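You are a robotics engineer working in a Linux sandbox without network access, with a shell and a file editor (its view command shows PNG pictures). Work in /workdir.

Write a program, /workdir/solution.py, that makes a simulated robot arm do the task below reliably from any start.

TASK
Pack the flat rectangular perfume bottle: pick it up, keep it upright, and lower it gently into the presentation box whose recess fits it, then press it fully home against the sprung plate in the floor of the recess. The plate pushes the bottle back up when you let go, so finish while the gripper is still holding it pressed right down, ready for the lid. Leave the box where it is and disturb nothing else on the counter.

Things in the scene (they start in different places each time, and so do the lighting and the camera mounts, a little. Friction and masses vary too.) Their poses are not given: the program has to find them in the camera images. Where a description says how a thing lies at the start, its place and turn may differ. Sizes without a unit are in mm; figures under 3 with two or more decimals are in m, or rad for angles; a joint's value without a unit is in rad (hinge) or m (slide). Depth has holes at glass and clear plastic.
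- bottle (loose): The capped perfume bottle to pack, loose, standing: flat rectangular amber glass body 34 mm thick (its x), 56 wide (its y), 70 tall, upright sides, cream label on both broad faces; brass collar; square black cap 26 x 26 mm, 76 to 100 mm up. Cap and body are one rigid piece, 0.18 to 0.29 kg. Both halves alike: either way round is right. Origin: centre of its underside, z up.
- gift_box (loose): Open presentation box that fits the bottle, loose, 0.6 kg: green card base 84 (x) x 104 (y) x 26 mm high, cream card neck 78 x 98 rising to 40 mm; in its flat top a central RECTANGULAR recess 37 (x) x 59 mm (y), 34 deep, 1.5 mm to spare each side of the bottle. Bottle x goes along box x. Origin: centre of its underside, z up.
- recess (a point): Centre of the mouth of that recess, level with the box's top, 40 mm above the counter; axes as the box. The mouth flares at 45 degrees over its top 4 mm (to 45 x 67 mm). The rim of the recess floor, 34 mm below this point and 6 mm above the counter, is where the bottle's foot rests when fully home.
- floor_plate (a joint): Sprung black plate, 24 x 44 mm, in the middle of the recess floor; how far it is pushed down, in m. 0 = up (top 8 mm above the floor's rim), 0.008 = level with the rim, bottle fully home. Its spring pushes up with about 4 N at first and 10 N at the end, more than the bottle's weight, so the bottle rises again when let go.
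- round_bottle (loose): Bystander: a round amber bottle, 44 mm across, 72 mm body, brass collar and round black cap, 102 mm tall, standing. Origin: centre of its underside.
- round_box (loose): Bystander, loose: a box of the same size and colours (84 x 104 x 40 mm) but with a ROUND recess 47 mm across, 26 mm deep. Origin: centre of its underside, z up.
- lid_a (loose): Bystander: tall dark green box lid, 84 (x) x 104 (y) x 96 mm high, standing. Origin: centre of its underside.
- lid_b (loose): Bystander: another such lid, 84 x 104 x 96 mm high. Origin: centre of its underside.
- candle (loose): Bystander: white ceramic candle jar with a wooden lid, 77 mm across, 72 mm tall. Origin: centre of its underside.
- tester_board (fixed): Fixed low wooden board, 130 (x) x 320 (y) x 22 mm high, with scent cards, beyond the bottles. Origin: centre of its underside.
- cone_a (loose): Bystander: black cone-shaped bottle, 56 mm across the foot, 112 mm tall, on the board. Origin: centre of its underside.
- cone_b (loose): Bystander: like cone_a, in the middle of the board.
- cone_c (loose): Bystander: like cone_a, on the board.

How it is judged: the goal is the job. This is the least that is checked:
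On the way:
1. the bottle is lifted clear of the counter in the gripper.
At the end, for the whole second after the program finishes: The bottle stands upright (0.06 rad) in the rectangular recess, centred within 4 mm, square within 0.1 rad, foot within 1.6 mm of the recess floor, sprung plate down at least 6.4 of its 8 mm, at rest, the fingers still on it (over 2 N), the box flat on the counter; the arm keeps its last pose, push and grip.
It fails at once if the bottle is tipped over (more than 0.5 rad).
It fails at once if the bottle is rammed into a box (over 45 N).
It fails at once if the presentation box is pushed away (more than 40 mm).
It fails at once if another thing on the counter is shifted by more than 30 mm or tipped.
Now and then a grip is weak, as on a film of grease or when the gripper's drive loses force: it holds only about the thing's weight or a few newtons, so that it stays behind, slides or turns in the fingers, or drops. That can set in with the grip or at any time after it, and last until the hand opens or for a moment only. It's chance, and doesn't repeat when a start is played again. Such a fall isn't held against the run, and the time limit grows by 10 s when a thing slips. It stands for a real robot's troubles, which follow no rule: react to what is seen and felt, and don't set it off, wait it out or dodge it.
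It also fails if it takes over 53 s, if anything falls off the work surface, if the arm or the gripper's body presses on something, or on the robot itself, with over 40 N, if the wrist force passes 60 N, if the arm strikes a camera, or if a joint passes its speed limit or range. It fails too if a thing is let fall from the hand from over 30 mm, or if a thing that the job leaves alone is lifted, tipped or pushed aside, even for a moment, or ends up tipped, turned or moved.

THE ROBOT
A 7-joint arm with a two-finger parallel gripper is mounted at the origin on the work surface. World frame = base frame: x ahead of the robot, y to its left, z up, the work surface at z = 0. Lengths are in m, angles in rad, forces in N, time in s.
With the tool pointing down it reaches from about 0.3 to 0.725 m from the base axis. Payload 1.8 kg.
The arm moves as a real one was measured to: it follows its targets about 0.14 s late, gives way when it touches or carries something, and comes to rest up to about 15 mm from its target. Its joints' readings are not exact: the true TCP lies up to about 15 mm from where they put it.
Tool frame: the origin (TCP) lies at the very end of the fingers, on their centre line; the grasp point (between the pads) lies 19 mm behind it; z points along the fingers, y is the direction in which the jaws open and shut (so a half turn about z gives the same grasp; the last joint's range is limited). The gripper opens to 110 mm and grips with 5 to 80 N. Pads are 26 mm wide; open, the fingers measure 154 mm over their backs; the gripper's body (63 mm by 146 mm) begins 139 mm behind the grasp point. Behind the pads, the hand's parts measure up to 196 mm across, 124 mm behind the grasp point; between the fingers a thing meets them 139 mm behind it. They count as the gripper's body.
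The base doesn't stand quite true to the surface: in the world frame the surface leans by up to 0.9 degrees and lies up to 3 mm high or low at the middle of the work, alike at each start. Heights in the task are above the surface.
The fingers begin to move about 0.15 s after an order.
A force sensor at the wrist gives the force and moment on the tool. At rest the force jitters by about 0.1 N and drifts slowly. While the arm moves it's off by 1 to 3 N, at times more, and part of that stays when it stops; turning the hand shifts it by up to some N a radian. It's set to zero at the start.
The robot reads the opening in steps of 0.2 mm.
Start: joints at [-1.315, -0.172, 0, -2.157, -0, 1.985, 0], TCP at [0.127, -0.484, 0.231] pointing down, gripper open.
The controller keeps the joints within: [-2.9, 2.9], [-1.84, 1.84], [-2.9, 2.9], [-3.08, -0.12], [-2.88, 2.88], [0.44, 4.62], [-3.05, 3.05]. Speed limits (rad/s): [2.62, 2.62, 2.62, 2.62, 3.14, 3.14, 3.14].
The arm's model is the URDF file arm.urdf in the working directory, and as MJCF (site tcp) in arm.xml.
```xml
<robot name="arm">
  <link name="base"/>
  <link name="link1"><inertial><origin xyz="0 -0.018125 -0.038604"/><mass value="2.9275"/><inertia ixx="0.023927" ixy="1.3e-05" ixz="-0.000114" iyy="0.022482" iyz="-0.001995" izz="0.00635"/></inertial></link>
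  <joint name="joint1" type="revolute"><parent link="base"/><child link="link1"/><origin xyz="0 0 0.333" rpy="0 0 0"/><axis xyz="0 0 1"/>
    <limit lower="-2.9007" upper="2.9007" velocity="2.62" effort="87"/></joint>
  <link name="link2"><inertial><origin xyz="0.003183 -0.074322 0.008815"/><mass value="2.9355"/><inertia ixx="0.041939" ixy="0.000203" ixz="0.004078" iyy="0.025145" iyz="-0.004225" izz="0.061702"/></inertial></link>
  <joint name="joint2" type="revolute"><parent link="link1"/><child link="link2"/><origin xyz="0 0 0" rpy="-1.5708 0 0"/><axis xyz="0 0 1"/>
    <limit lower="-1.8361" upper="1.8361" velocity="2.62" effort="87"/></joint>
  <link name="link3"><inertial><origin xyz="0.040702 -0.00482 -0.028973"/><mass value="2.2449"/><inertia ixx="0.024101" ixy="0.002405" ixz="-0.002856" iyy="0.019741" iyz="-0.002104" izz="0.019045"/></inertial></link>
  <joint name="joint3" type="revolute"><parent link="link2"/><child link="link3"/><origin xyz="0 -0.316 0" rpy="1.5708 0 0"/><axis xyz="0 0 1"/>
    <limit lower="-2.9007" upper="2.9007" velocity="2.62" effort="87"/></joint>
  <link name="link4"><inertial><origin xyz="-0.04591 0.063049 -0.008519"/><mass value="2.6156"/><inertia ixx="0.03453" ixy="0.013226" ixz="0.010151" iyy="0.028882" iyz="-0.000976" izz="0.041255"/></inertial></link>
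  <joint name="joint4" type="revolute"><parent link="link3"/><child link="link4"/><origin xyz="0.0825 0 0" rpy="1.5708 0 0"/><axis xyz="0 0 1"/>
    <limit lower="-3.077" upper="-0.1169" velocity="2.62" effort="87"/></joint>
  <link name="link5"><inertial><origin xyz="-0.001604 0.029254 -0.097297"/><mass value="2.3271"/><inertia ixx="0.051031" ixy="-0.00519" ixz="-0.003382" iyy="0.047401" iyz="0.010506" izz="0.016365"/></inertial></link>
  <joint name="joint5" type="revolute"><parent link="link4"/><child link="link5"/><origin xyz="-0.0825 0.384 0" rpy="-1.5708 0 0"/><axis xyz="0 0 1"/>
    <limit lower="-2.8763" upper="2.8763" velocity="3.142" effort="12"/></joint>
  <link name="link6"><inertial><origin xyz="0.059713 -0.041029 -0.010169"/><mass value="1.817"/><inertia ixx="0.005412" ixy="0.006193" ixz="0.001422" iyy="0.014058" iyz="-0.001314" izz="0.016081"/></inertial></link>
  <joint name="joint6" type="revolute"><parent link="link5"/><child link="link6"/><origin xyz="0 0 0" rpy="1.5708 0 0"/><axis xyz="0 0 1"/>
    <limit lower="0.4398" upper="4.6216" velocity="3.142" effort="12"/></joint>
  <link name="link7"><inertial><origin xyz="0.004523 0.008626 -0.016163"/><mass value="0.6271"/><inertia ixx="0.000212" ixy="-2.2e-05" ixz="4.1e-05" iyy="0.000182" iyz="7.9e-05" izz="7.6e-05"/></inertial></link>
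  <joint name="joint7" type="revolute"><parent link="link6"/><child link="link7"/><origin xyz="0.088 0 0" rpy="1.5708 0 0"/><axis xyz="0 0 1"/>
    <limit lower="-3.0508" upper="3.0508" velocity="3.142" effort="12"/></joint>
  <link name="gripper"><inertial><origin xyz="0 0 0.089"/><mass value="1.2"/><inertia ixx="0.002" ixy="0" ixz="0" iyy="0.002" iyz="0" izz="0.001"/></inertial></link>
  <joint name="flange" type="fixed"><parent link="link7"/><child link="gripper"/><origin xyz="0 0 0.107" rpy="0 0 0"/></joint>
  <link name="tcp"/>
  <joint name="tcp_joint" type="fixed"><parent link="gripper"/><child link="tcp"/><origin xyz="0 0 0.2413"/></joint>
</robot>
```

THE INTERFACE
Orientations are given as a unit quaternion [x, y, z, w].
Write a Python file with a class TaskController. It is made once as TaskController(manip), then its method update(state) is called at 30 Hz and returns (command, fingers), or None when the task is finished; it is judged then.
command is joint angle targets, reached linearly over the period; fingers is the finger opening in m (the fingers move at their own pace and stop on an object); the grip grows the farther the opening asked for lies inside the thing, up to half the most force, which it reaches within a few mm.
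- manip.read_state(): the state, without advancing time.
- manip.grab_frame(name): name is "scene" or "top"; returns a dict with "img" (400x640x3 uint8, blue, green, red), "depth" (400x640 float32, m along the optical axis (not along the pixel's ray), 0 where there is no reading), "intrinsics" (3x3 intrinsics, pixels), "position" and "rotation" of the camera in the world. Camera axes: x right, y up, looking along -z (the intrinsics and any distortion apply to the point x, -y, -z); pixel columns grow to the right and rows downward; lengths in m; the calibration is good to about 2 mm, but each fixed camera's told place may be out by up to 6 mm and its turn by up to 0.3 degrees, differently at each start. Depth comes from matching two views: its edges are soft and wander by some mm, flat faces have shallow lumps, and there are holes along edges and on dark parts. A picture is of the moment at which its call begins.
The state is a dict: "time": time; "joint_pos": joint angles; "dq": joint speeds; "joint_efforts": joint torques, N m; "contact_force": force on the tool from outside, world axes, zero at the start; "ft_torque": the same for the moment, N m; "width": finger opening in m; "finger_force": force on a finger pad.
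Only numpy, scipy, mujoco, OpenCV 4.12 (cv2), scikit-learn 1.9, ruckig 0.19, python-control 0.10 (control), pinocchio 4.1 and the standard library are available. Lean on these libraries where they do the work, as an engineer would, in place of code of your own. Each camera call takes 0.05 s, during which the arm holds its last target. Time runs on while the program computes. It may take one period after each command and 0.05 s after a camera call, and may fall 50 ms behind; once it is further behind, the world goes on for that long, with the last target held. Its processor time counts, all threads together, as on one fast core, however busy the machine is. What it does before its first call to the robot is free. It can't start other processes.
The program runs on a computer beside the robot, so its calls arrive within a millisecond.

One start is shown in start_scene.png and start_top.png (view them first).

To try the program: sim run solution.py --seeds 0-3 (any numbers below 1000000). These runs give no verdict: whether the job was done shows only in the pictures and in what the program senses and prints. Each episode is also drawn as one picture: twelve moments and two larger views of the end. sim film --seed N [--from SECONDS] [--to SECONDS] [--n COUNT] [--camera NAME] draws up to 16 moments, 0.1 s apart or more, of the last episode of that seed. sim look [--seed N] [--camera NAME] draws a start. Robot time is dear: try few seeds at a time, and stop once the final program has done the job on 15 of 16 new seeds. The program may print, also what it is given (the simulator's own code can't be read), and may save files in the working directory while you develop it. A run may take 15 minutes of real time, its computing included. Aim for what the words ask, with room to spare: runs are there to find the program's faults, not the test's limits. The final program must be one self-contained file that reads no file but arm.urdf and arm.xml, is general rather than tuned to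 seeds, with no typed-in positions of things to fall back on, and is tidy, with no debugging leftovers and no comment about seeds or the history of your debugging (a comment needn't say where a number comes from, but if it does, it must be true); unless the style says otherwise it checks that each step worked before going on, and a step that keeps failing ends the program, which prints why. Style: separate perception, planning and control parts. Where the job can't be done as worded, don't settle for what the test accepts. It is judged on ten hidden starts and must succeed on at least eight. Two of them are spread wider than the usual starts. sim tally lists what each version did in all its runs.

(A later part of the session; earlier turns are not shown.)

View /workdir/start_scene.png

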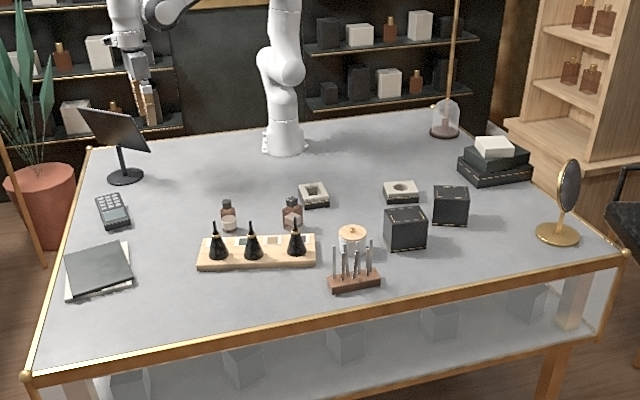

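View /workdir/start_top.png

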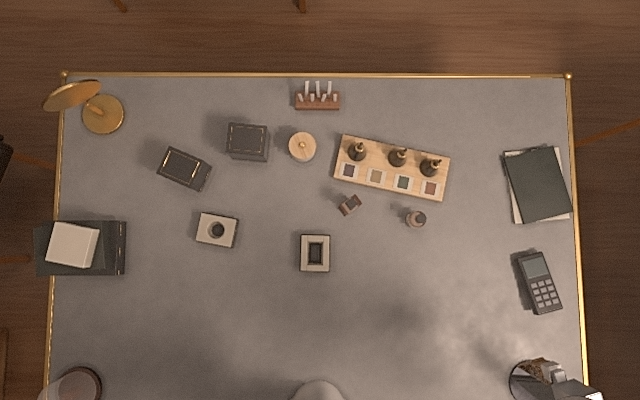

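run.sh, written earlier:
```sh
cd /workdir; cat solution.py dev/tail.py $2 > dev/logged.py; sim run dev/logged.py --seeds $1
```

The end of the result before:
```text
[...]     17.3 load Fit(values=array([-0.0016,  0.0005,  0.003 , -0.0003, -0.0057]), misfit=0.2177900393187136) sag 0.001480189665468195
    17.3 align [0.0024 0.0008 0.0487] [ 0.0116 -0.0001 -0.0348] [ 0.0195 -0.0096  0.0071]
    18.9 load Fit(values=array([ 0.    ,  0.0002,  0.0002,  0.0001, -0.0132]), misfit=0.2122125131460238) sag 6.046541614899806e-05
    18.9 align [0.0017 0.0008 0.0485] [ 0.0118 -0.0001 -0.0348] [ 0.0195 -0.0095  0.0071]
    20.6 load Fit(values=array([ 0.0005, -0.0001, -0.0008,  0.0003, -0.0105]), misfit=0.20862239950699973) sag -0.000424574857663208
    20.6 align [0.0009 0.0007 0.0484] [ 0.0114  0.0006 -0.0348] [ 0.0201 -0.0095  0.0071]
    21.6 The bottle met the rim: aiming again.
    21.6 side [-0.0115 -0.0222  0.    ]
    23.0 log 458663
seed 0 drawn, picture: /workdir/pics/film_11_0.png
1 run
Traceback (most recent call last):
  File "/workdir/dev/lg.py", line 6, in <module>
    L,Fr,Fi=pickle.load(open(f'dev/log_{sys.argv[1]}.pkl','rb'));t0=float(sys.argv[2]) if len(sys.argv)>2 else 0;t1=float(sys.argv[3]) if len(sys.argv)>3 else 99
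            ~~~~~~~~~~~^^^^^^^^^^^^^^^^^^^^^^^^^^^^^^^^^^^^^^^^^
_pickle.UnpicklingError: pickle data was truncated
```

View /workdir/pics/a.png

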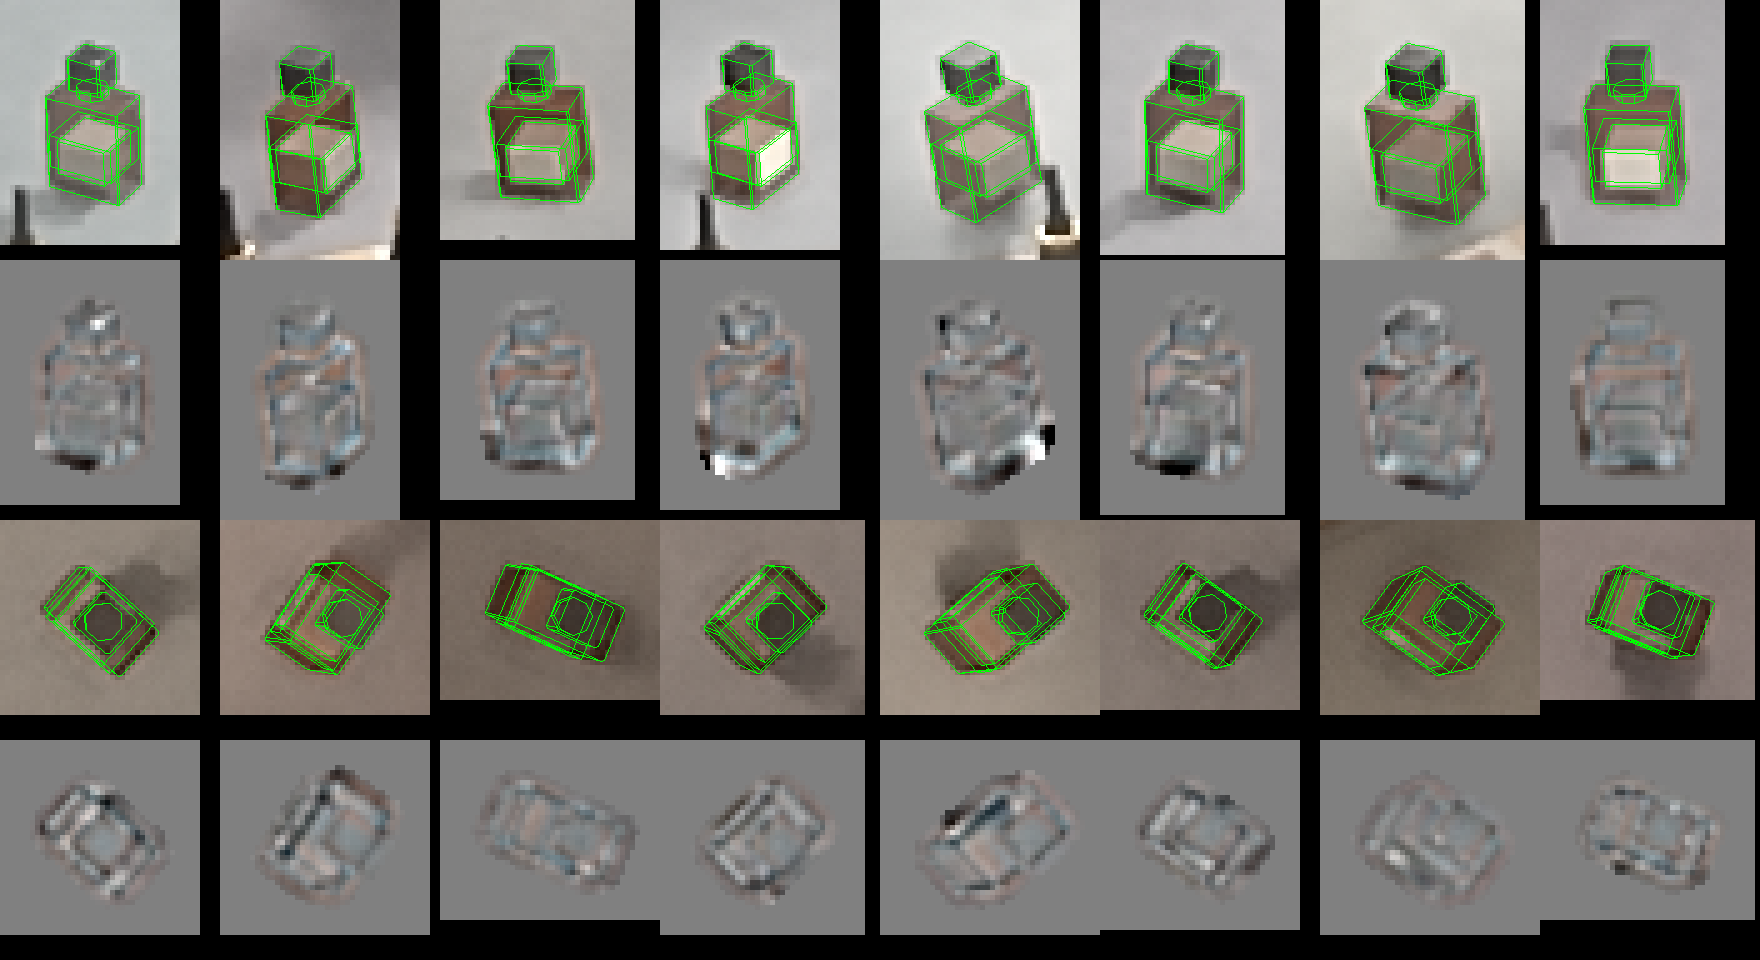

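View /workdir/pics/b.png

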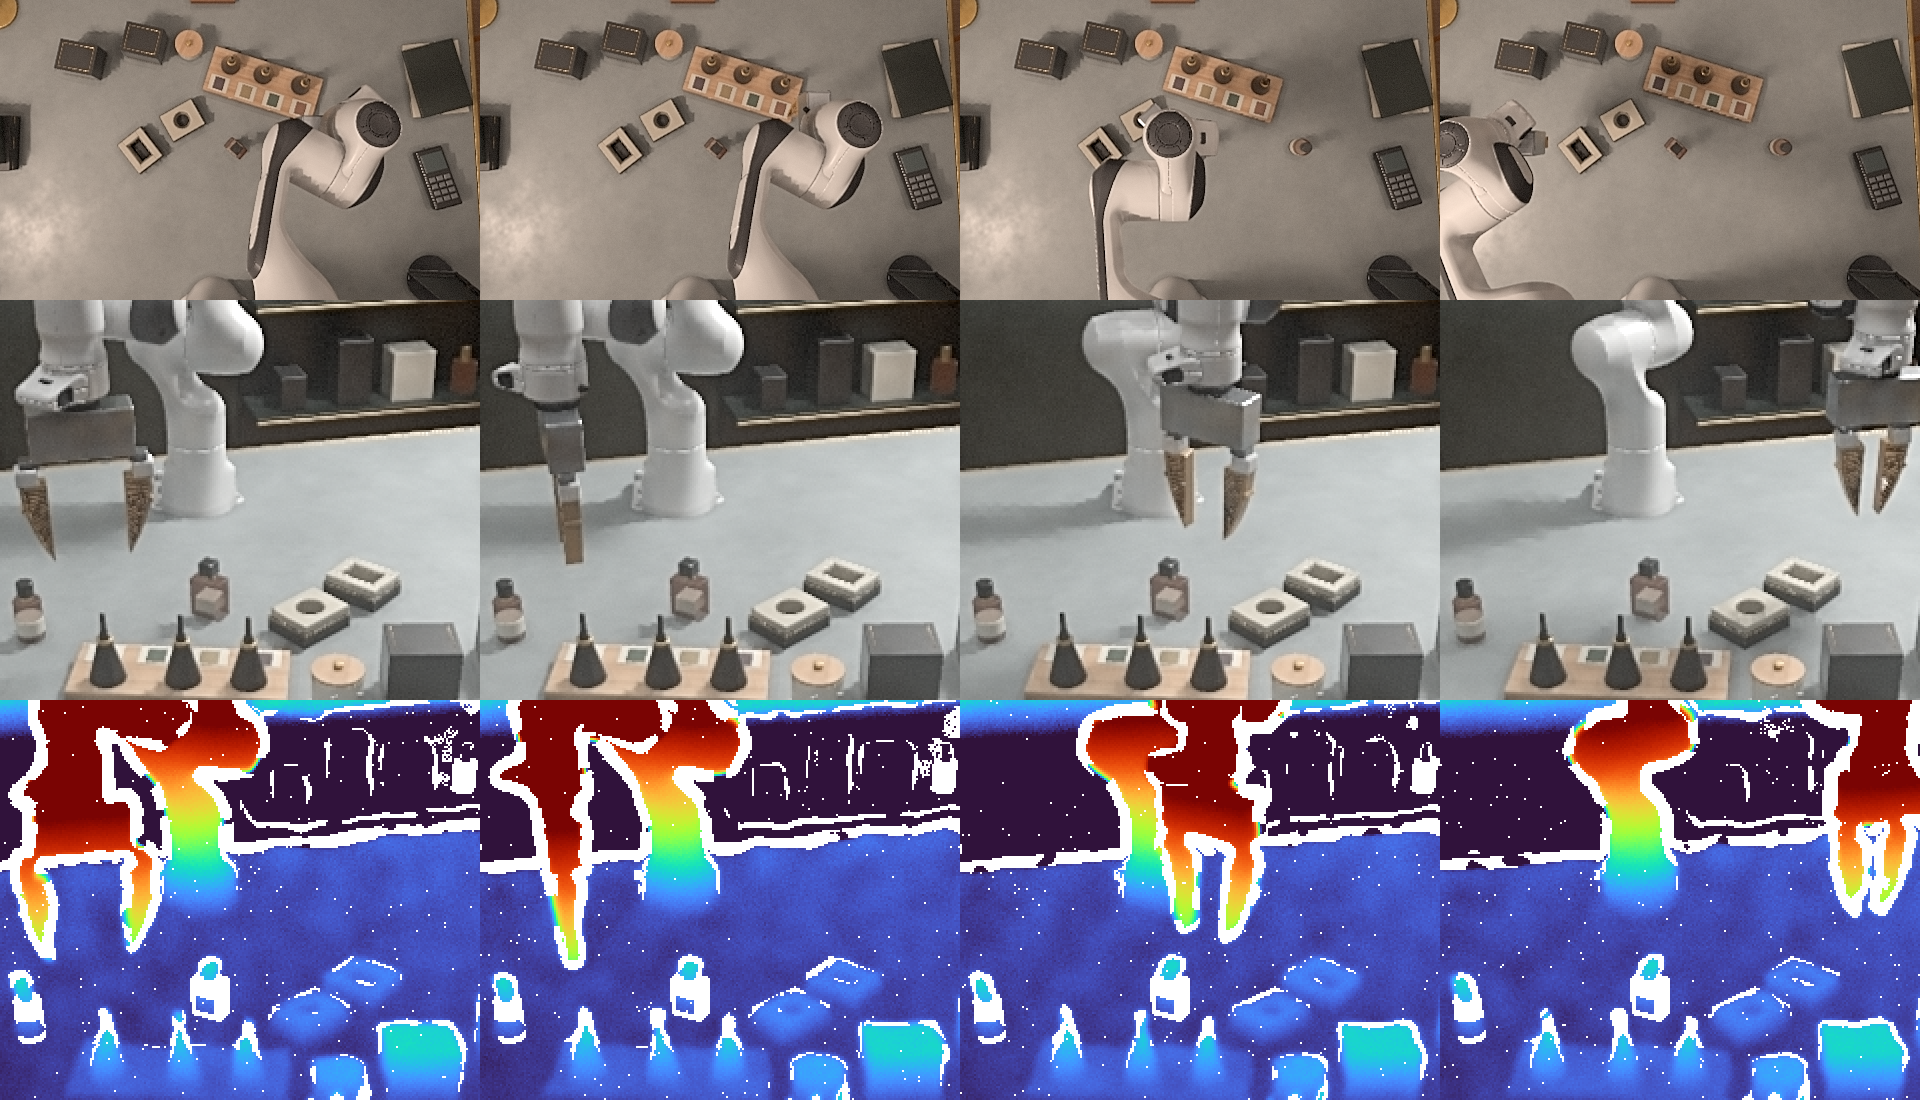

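```bash
cd /workdir; rm dev/log_* pics/a.png pics/b.png; sed -i 's/WRIST_CAP_HEIGHT = 0.4170/WRIST_CAP_HEIGHT = 0.4280/' solution.py; python3 - <<'E'
s=open('dev/tail.py').read()
s=s.replace("_fits.append((_now[0],dict(vars(view)),[tuple(x) for x in build(f.values)],backdrop))","_fits.append((_now[0],dict(vars(view),image=view.image.round().astype('u1'),depth=view.depth.astype('f2')),[tuple(x) for x in build(f.values)],backdrop))")
s=s.replace("s.fr.append((_now[0],n,f))","len(s.fr)<7 and s.fr.append((_now[0],n,dict(f,depth=f['depth'].astype('f2'))))").replace("s.manip.fr,_fits)","s.manip.fr,_fits[:20])")
open('dev/tail.py','w').write(s)
s=open('dev/lg.py').read().replace("View(**v)","View(**dict(v,image=v['image'].astype('f4')))")
open('dev/lg.py','w').write(s)
E
echo "_END=30" > dev/x.py; sh dev/run.sh 1 dev/x.py | cut -c1-170; k=$(ls -t dev/log_* | head -1 | tr -dc 0-9); python3 dev/lg.py $k
```

View /workdir/pics/a.png

View /workdir/pics/b.png

```text
seed 1: ran (23.89 s, 4.08 s of it while the program computed)
  peaks (forces smoothed over 0.04 s; joint_speed as a share of its limit): {'wrist_N': 19.57, 'joint_speed': 0.32}
  printed:
    0.0 box Fit(values=array([ 0.5543, -0.0135,  2.2036]), misfit=0.10608951042582773) 0.3392700737648102
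    0.0 box Fit(values=array([0.4294, 0.2973, 3.1009]), misfit=0.22792331206860206) 0.15961169950697762
    0.0 bottle Fit(values=array([ 0.4654, -0.1472,  0.9355]), misfit=0.4229629678496358) [ 0.0002 -0.003   0.3309] 1.8844594940312787
    0.0 bottle Fit(values=array([ 0.4126, -0.266 ,  0.9427]), misfit=0.21475499435389625) [ 0.0065 -0.0083  0.042 ] 0.14846543728768066
    3.4 hand Fit(values=array([ 0.401 , -0.2565]), misfit=0.24496977546946327)
    6.8 load Fit(values=array([-0.0013,  0.0004,  0.0015,  0.0012,  0.0051]), misfit=0.2690122330404648) sag 0.0007927104916764481
    6.8 grasp [ 0.0005  0.     -0.0424]
    8.0 load Fit(values=array([ 0.0029, -0.0002, -0.0022,  0.0016,  0.0036]), misfit=0.2596167042327841) sag -0.0012985101628666812
    13.9 load Fit(values=array([ 0.0024, -0.0037, -0.0033,  0.0004, -0.0023]), misfit=0.24817601374340958) sag -0.0018630425018431893
    13.9 align [-0.0001 -0.0033  0.0572] [-0.0019  0.0023 -0.0424] [-0.008   0.0054 -0.0099]
    15.6 load Fit(values=array([-0.001 ,  0.0003,  0.0028, -0.0004, -0.02  ]), misfit=0.2500081330342556) sag 0.001607833227091803
    15.6 align [ 0.0018 -0.      0.047 ] [ 0.0001  0.0003 -0.0424] [-0.009   0.0057 -0.0101]
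    17.3 load Fit(values=array([ 0.0013, -0.0002, -0.0011,  0.0003, -0.0252]), misfit=0.24585058175151261) sag -0.0006281097566465156
    17.3 align [0.0006 0.0001 0.0466] [-0.0006  0.0012 -0.0424] [-0.0077  0.0055 -0.0102]
    22.0 load Fit(values=array([ 0.0003,  0.    ,  0.0004, -0.0005, -0.0281]), misfit=0.25645497177442417) sag 0.0003172877803285418
    22.0 home -0.0011705644649694941 [ 0.002  -0.0005  0.0061] [-1.5513  0.1475 21.4115 -0.0132  0.6733 -0.0037]
    22.6 Done: the bottle is held pressed home.
    22.6 log 188372
seed 1 drawn, picture: /workdir/pics/film_12_1.png
1 run
```

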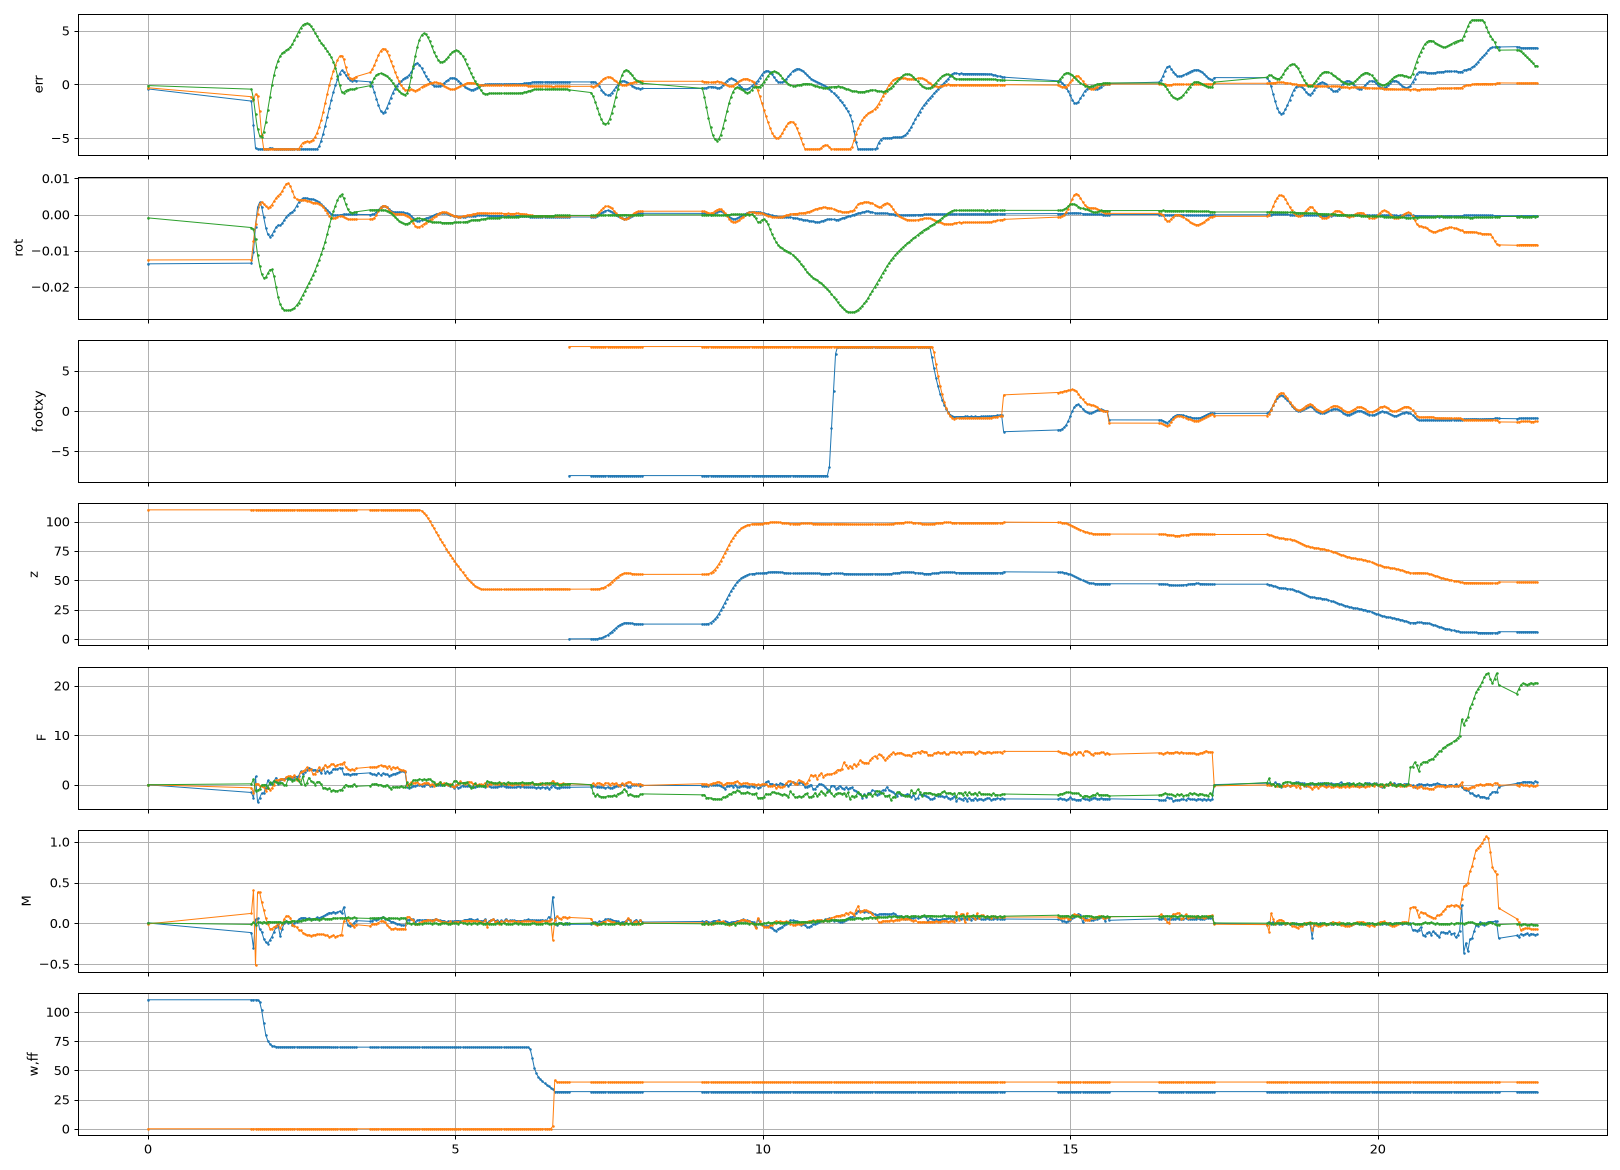

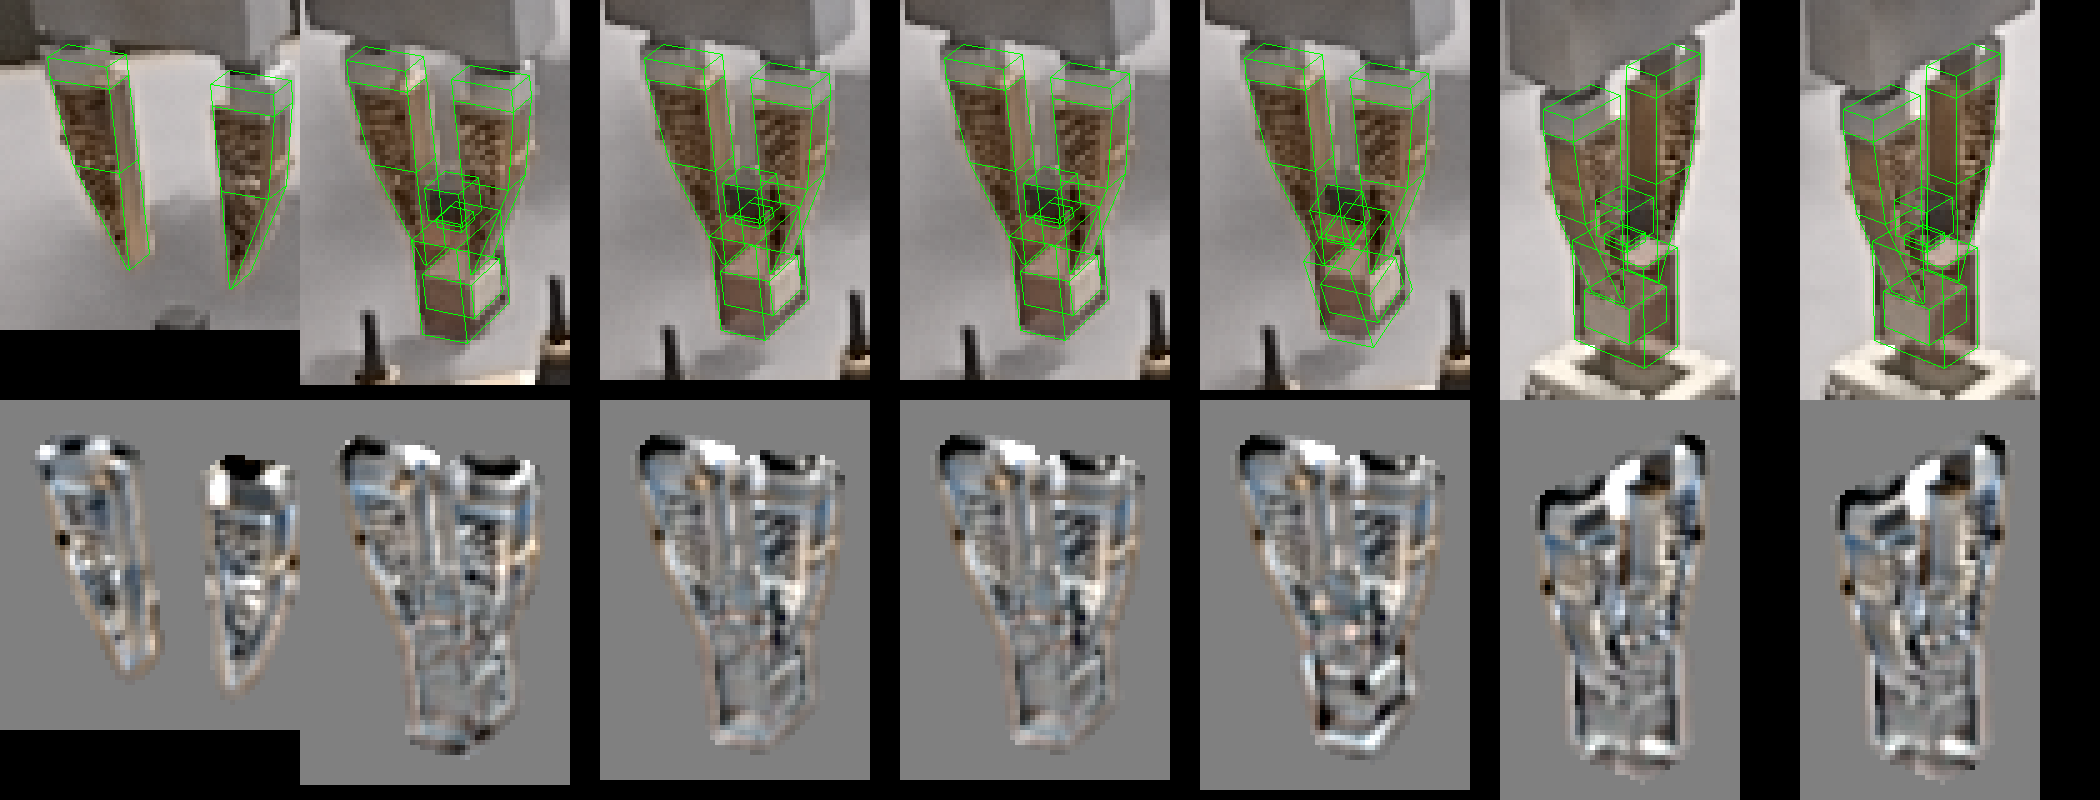

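```bash
cd /workdir; python3 - <<'E'
s=open('solution.py').read()
def rep(a,b):
    global s
    assert s.count(a)==1,a
    s=s.replace(a,b)
def span(a,b,new):
    global s
    i=s.index(a);j=s.index(b,i);s=s[:i]+new+s[j:]
rep("GOOD_MISFIT, MAX_MISFIT = 0.22, 0.45","MAX_MISFIT = 0.45")
span("        fit = fit_shape(scene, build, np.zeros(5)","        v = fit.values",'''        sags = (0.0, 0.008, 0.016) if reach else (0.0,)
        fit = min((fit_shape(scene, build, [0, 0, *(-sag * ray[:2]), 0], steps, backdrop, reach) for sag in sags),
                  key=lambda f: f.misfit)
''')
span('def standing(','def within_reach','''def above(shape, level):
    """The part of an upright shape that shows above a level."""
    return [Face(np.maximum(f.corners, [-np.inf, -np.inf, level]), f.colour) for f in shape]


def standing(shape, height=0.0, sunk_to=0.0):
    """A builder of the shape, upright, from its x, y and (unless it is round) yaw."""
    def build(v):
        return above(placed(shape, Pose(np.append(v[:2], height), turn(v[2] if len(v) > 2 else 0))), sunk_to)

    return build


''')
span("            held = [Face(np.maximum","            return hand_shape(scene, Pose(hand.position + [v[0]","            held = above(placed(FLAT_BOTTLE, pose), sunk_to)\n")
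s=s.replace("visible_above","sunk_to")
rep("above = np.array([*(bottle","hover = np.array([*(bottle");rep("0.8 * above","0.8 * hover");rep("[via, above]","[via, hover]")
rep("        as_flat, as_round = standing(FLAT_BOTTLE, foot), standing(ROUND_BOTTLE, foot)\n","""        sunk_to = BOX_HEIGHT if in_recess(foot) else 0.0
        as_flat, as_round = standing(FLAT_BOTTLE, foot, sunk_to), standing(ROUND_BOTTLE, foot, sunk_to)
""")
rep("def find_bottle(",'''def in_recess(foot_height):
    return abs(foot_height - PLATE_HEIGHT) < 0.006


def find_bottle(''')
span("        self.interpret(top.in_frame","    def with_true_height",'''        top, scene = top.in_frame(self.counter), scene.in_frame(self.counter)
        self.backdrop = scene.image
        self.box, self.bottle = find_box(top, scene), find_bottle(top, scene)
        self.obstacles = find_obstacles(top, self.bottle, self.box)

    def view(self, name, count=2):
        return View.grab(self.manip, name, count).in_frame(self.counter)

    def find_bottle_again(self):
        """The arm must be out of the way."""
        self.bottle = find_bottle(self.view("top", 4), self.view("scene", 3))

''')
rep("self.eyes.survey()","self.eyes.find_bottle_again()")
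rep('''                yield from self.pick_up()
                yield from self.carry(place_yaw)
                yield from self.insert()
''','''                if in_recess(self.eyes.bottle.position[2]):
                    yield from self.close(PLATE_HEIGHT)
                else:
                    yield from self.pick_up()
                    yield from self.carry(place_yaw)
                    yield from self.insert()
''')
rep("SLIP = 0.003 ","SLIP = 0.004 ")
rep("if seen.sag(self.held().position) < self.SLIP:",'if seen.sag(self.held().position) < self.SLIP and self.arm.state["finger_force"] > self.FIRM_GRIP:')
rep("The bottle slides in the fingers: gripping it again.","The grip is weak: gripping again.")
rep("    YIELD_RATE =","    FIRM_GRIP = 20.0\n    YIELD_RATE =")
span("    def align(self","    def press_home",'''    def align(self, aim, height_known):
        """Bring the bottle's foot over the aim by sight, allowing for any slip in the fingers."""
        for count in range(5):
            seen = self.look(self.eyes.box, self.eyes.backdrop, reach=6)
            sag = seen.sag(self.held().position)
            sag = sag if sag > self.SLIP and not height_known else 0.0
            turned = seen.lean if abs(seen.lean) > 0.07 else 0.0
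            if sag or turned:
                print(f"The bottle has slid {1000 * sag:.0f} mm and turned {turned:.2f} rad in the fingers.")
            foot, hand = seen.foot + sag * seen.ray, self.arm.hand()
            self.grasp = Pose((foot - hand.position) @ hand.rotation, self.grasp.rotation @ lean(turned))
            print('align', foot - aim, self.grasp.position, self.arm.offset)  # DEV
            yaw, pitch = self.arm.target[3:] - [0, turned]
            height = np.clip(foot[2], BOX_HEIGHT + 0.004, BOX_HEIGHT + 0.009)
            goal = np.append(aim[:2], height) - turn(yaw, pitch) @ self.grasp.position
            confirmed = count and not turned and np.linalg.norm(goal[:2] - self.arm.target[:2]) < 0.002
            yield from self.move(goal, 0.04, pitch=pitch)
            yield from self.settle()
            if confirmed:
                return
        raise GripLost("the bottle won't stay put above the recess")

    def insert(self):
        """Lower the bottle into the recess; if it lands on the rim, lift it and aim again."""
        aim = self.eyes.box.position.copy()
        for count in range(self.ATTEMPTS + 1):
            yield from self.align(aim, height_known=count > 0)
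            self.arm.tare()
            yield from self.push_down(self.TOUCH_FORCE, PLATE_HEIGHT + 0.008)
            height = self.held().position[2]
            if height < BOX_HEIGHT - 0.010:
                return
            print("The bottle met the rim: aiming again.")
            print('rim', height)  # DEV
            self.grasp.position[2] += np.clip(height, BOX_HEIGHT - 0.002, BOX_HEIGHT) - height
            aim -= 0.003 * self.contact_side()
            yield from self.move(self.arm.hand().position + 0.009 * UP, 0.04)
            yield from self.settle()
        raise StepFailed("the bottle won't enter the recess")

''')
rep('abs(self.arm.state["width"] - BOTTLE_THICKNESS) > 0.004','abs(self.arm.state["width"] - BOTTLE_THICKNESS) > 0.005')
rep('["width"] > 0.022','["width"] > self.arm.opening + 0.003')
rep("INTEGRAL_GAIN = 1.0, 5.0","INTEGRAL_GAIN = 1.0, 4.5")
rep("    return hand.position[2] + cap[","    print('capxy', hand.rotation[:2, :2] @ centre)  # DEV\n    return hand.position[2] + cap[")
open('solution.py','w').write(s)
E
sh dev/run.sh 2-7 | grep -v -e ' box Fit' -e ' bottle Fit' -e drawn| cut -c1-150
```

```text
seed 2: ran (28.46 s, 3.94 s of it while the program computed)
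  peaks (forces smoothed over 0.04 s; joint_speed as a share of its limit): {'wrist_N': 18.78, 'joint_speed': 0.33}
  printed:
    4.5 capxy [-0.0028  0.0091]
    4.5 hand Fit(values=array([ 0.3835, -0.2934]), misfit=0.37077211074372096)
    8.1 capxy [0.0006 0.008 ]
    8.1 load Fit(values=array([ 0.0037,  0.0013, -0.0015, -0.0029,  0.0074]), misfit=0.3036564277944089) sag -0.0007778508660295512
    8.1 grasp [-0.0032  0.     -0.0432]
    9.4 capxy [-0.0026  0.0066]
    9.4 load Fit(values=array([ 0.0008,  0.0001, -0.0029,  0.0004, -0.0113]), misfit=0.30303786060766386) sag -0.0015816827238490344
    17.4 capxy [ 0.0015 -0.0116]
    17.4 load Fit(values=array([ 0.0016, -0.0084, -0.0034, -0.0024,  0.0523]), misfit=0.30370107134521673) sag -0.0009823086752774129
    17.4 align [-0.001  -0.0103  0.0551] [-0.0074 -0.0006 -0.0432] [ 0.0019 -0.0058 -0.0027]
    19.2 capxy [-0.0004 -0.0041]
    19.2 load Fit(values=array([ 0.0001, -0.0003,  0.0034, -0.0015,  0.0518]), misfit=0.29263173381065494) sag 0.0018981950634739367
    19.2 align [ 0.0039 -0.0012  0.0494] [-0.005  -0.0035 -0.0432] [ 0.002  -0.0061 -0.0026]
    20.9 capxy [ 0.0001 -0.0032]
    20.9 load Fit(values=array([-0.0001, -0.0002,  0.0003, -0.0007,  0.0582]), misfit=0.3057792528695649) sag 0.00029746389802777826
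    20.9 align [ 0.0007 -0.0003  0.0489] [-0.005  -0.0042 -0.0432] [ 0.0019 -0.0063 -0.003 ]
    26.5 capxy [-0.0002 -0.0019]
    26.5 load Fit(values=array([-0.0002,  0.0007,  0.0008,  0.0003,  0.0413]), misfit=0.30527951821939947) sag 0.0002895463436275276
    26.5 home -0.0024823376080109465 [0.0015 0.0001 0.0042] [-0.9883 -0.6576 20.2591 -0.0503  0.5295  0.0158]
    27.2 Done: the bottle is held pressed home.
    27.2 log 676863
seed 3: ran (24.77 s, 4.16 s of it while the program computed)
  peaks (forces smoothed over 0.04 s; joint_speed as a share of its limit): {'wrist_N': 20.44, 'joint_speed': 0.37}
  printed:
    3.5 capxy [-0.0053  0.0013]
    3.5 hand Fit(values=array([ 0.4117, -0.1795]), misfit=0.26660291564395666)
    7.2 capxy [-0.0007  0.0047]
    7.2 load Fit(values=array([-0.0016,  0.0001, -0.0005, -0.0002, -0.0068]), misfit=0.2439151588609507) sag -0.0002522557238102131
    7.2 grasp [-0.0002  0.     -0.0425]
    8.4 capxy [0.0012 0.005 ]
    8.4 load Fit(values=array([ 0.0017, -0.0001, -0.0002, -0.0008, -0.0138]), misfit=0.25212443214791924) sag -5.6548404571111104e-05
    13.4 capxy [0.0014 0.    ]
    13.4 load Fit(values=array([ 0.0036, -0.0015, -0.0017,  0.0005,  0.0042]), misfit=0.2914996923303702) sag -0.0009830584048827588
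    13.4 align [ 0.0026 -0.0005  0.0545] [-0.0011  0.0015 -0.0425] [-0.002  -0.0061 -0.0076]
    15.5 capxy [-0.0028  0.0021]
    15.5 load Fit(values=array([-0.0007,  0.0003,  0.0027, -0.0004,  0.0054]), misfit=0.2848173412386136) sag 0.001524804711982482
    15.5 align [ 0.0015 -0.0006  0.0492] [ 0.0006 -0.0006 -0.0425] [-0.0027 -0.0058 -0.0075]
    17.6 capxy [-0.0021  0.0009]
    17.6 load Fit(values=array([-0.0003, -0.0001, -0.0002, -0.0001,  0.0071]), misfit=0.2873919306326402) sag -7.065642211609717e-05
    17.6 align [ 0.0002 -0.0004  0.0489] [ 0.0004 -0.0006 -0.0425] [-0.003  -0.0058 -0.0073]
    22.8 capxy [-0.0036  0.0018]
    22.8 load Fit(values=array([ 0.0031, -0.0006, -0.0016, -0.0001,  0.011 ]), misfit=0.32729871873661626) sag -0.000903982499126809
    22.8 home -0.001785301388671891 [ 0.0034 -0.001   0.0063] [-1.3116  0.8609 19.9463  0.3038  0.5318 -0.015 ]
    23.5 Done: the bottle is held pressed home.
    23.5 log 715142
seed 4: ran (27.22 s, 4.47 s of it while the program computed)
  peaks (forces smoothed over 0.04 s; joint_speed as a share of its limit): {'wrist_N': 21.47, 'joint_speed': 0.27}
  printed:
    3.7 capxy [-0.0115  0.0064]
    3.7 hand Fit(values=array([ 0.503 , -0.4063]), misfit=0.20219650958261517)
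    6.7 capxy [0.0043 0.0073]
    6.7 load Fit(values=array([ 0.0018,  0.0004, -0.0019,  0.0015, -0.0074]), misfit=0.20961368636861422) sag -0.001084445011777446
    6.7 grasp [-0.0024  0.     -0.0414]
    7.9 capxy [0.0031 0.0072]
    7.9 load Fit(values=array([-0.0001, -0.    , -0.0016,  0.0001,  0.0016]), misfit=0.21070439243694328) sag -0.0009651983939223661
    15.3 capxy [ 0.0098 -0.0085]
    15.3 load Fit(values=array([ 0.0024, -0.0053,  0.0065, -0.0034,  0.0556]), misfit=0.18507288509431374) sag 0.0035801108976747037
    15.3 align [ 0.0095 -0.0081  0.0578] [ 0.0046 -0.0022 -0.0414] [-0.0111 -0.004  -0.0101]
    17.2 capxy [ 0.0084 -0.0037]
    17.2 load Fit(values=array([ 0.0004, -0.    ,  0.0025, -0.0012,  0.0221]), misfit=0.1943980037654614) sag 0.0013477569108883635
    17.2 align [ 0.0027 -0.001   0.0492] [ 0.0072 -0.003  -0.0414] [-0.0107 -0.004  -0.0101]
    18.7 capxy [ 0.0077 -0.0037]
    18.7 load Fit(values=array([ 0.0005, -0.0004, -0.0027,  0.0008,  0.0667]), misfit=0.19293956935592316) sag -0.001382915572820579
    18.7 align [-0.0018  0.0011  0.0491] [ 0.0044 -0.0027 -0.0414] [-0.0102 -0.0044 -0.0099]
    20.3 capxy [ 0.0067 -0.0031]
    20.3 load Fit(values=array([-0.0005,  0.0004,  0.0006, -0.0002,  0.0611]), misfit=0.1905253352943586) sag 0.0002886826061222656
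    20.3 align [-0.0004 -0.0001  0.0492] [ 0.005  -0.0027 -0.0414] [-0.0107 -0.0041 -0.0098]
    25.2 capxy [ 0.0058 -0.0024]
    25.2 load Fit(values=array([ 0.0003, -0.0002,  0.0027,  0.0005,  0.0034]), misfit=0.20745491632429597) sag 0.0012354551723372544
    25.2 home 0.0009609560810900659 [0.0043 0.0002 0.009 ] [-0.8707 -0.7079 19.7112 -0.1104  0.635   0.0264]
    25.9 Done: the bottle is held pressed home.
    25.9 log 281469
seed 5: ran (23.23 s, 4.15 s of it while the program computed)
  peaks (forces smoothed over 0.04 s; joint_speed as a share of its limit): {'wrist_N': 21.62, 'joint_speed': 0.26}
  printed:
    5.1 capxy [-0.0086  0.0019]
    5.1 hand Fit(values=array([ 0.4964, -0.0816]), misfit=0.2703852987782368)
    8.7 capxy [0.003  0.0013]
    8.7 load Fit(values=array([ 0.0044, -0.0004, -0.0022, -0.0021,  0.0041]), misfit=0.28701055624994914) sag -0.0010703471489777838
    8.7 grasp [-0.003   0.     -0.0426]
    9.9 capxy [-0.0022  0.0024]
    9.9 load Fit(values=array([-0.0011,  0.0002, -0.0014,  0.0002,  0.0068]), misfit=0.28651401579613756) sag -0.0008205734752637436
    13.0 capxy [ 0.0031 -0.0029]
    13.0 load Fit(values=array([ 0.0033, -0.0012, -0.0025,  0.0004,  0.0277]), misfit=0.2821517319413041) sag -0.0013332810427137275
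    13.0 align [ 0.0002 -0.0004  0.0558] [-0.0046  0.0019 -0.0426] [-0.0058 -0.0018 -0.0082]
    14.9 capxy [-0.0007 -0.0018]
    14.9 load Fit(values=array([-0.0008,  0.0003,  0.0046, -0.0009,  0.0184]), misfit=0.269195858728546) sag 0.0025145199552925094
    14.9 align [ 0.0032 -0.0008  0.0489] [-0.0017 -0.0018 -0.0426] [-0.0066 -0.0015 -0.0077]
    16.2 capxy [ 0.0006 -0.0023]
    16.2 load Fit(values=array([ 0.0011, -0.0002, -0.0016,  0.0002,  0.0195]), misfit=0.27370265592038817) sag -0.0008631551295161676
    16.2 align [-0.0007  0.0003  0.0484] [-0.0028 -0.0005 -0.0426] [-0.0055 -0.0017 -0.0079]
    21.3 capxy [-0.0011 -0.0016]
    21.3 load Fit(values=array([ 0.0005, -0.0002, -0.0016,  0.0006,  0.0218]), misfit=0.2764502158515639) sag -0.0009993908349665897
    21.3 home -0.0007587726226419549 [0.0007 0.0003 0.0056] [-1.9956 -0.3381 21.0545 -0.0293  0.9018  0.0096]
    21.9 Done: the bottle is held pressed home.
    21.9 log 042187
seed 6: ran (26.71 s, 3.23 s of it while the program computed)
  peaks (forces smoothed over 0.04 s; joint_speed as a share of its limit): {'wrist_N': 20.1, 'joint_speed': 0.45}
  printed:
    4.2 capxy [-0.0082  0.0067]
    4.2 hand Fit(values=array([ 0.5731, -0.3383]), misfit=0.20225841967976635)
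    8.2 capxy [0.0034 0.0079]
    8.2 load Fit(values=array([ 0.0023,  0.0004, -0.0027, -0.0017,  0.0001]), misfit=0.23279130114469165) sag -0.0017501621547665333
    8.2 grasp [ 0.0029  0.     -0.0425]
    9.3 capxy [0.0016 0.0078]
    9.3 load Fit(values=array([ 0.0012,  0.    , -0.002 ,  0.0003,  0.0044]), misfit=0.258319090306325) sag -0.0013283741827016568
    17.9 capxy [ 0.004  -0.0094]
    17.9 load Fit(values=array([-0.0009, -0.0092,  0.0014, -0.0012,  0.0045]), misfit=0.20297909153038302) sag 0.0009022351722091197
    17.9 align [ 0.0012 -0.0099  0.053 ] [ 0.0038  0.0016 -0.0425] [-0.0091 -0.0102 -0.0064]
    19.6 capxy [0.005  0.0003]
    19.6 load Fit(values=array([ 0.0001, -0.0001, -0.0012,  0.0005,  0.0051]), misfit=0.19074358142795647) sag -0.0006423414884133473
    19.6 align [-0.0008  0.0004  0.0492] [ 0.0036  0.0004 -0.0425] [-0.009  -0.0103 -0.0065]
    24.8 capxy [ 0.0044 -0.0015]
    24.8 load Fit(values=array([ 0.0002,  0.0002, -0.0006,  0.0002,  0.0144]), misfit=0.2141436331003246) sag -0.00032667266392774467
    24.8 home 0.00019768533822621913 [-0.0009  0.0008  0.0055] [-0.9112 -0.872  20.468  -0.3455  0.6132 -0.0115]
    25.4 Done: the bottle is held pressed home.
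    25.4 log 232742
seed 7: ran (21.9 s, 3.12 s of it while the program computed)
  peaks (forces smoothed over 0.04 s; joint_speed as a share of its limit): {'wrist_N': 21.6, 'joint_speed': 0.46}
  printed:
    3.9 capxy [-0.0102  0.002 ]
    3.9 hand Fit(values=array([ 0.4707, -0.1756]), misfit=0.32970059497685533)
    7.5 capxy [-0.0034  0.0056]
    7.5 load Fit(values=array([ 0.0015,  0.0008, -0.0029,  0.0002,  0.0043]), misfit=0.20227915385586717) sag -0.0016365243462631946
    7.5 grasp [ 0.0008  0.     -0.0428]
    8.7 capxy [-0.0047  0.0044]
    8.7 load Fit(values=array([-0.001 , -0.0001, -0.0008,  0.0004, -0.0094]), misfit=0.20348337236518835) sag -0.0004901454156199195
    13.1 capxy [-0.0039 -0.0034]
    13.1 load Fit(values=array([ 0.0006, -0.0011,  0.0006, -0.0021, -0.0059]), misfit=0.24777366607875095) sag 0.0005947157170696094
    13.1 align [ 0.0013 -0.0024  0.056 ] [ 0.0026  0.0011 -0.0428] [-0.006  -0.0035 -0.0066]
    14.6 capxy [-0.0053 -0.0026]
    14.6 load Fit(values=array([-0.0028,  0.0022,  0.0022, -0.0015, -0.0017]), misfit=0.24610824773551004) sag 0.0013406608905791992
    14.6 align [-0.001   0.0006  0.0484] [ 0.0035  0.0036 -0.0428] [-0.0088 -0.0014 -0.0065]
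    19.9 capxy [-0.0013 -0.0042]
    19.9 load Fit(values=array([ 0.0019, -0.0011, -0.0018,  0.0009, -0.0092]), misfit=0.235002681334195) sag -0.001077945884489188
    19.9 home -0.0012100349033925817 [ 0.0017 -0.0004  0.0058] [-2.2641 -0.1346 21.0306 -0.0597  1.0128  0.0136]
    20.6 Done: the bottle is held pressed home.
    20.6 log 806697
6 run
```

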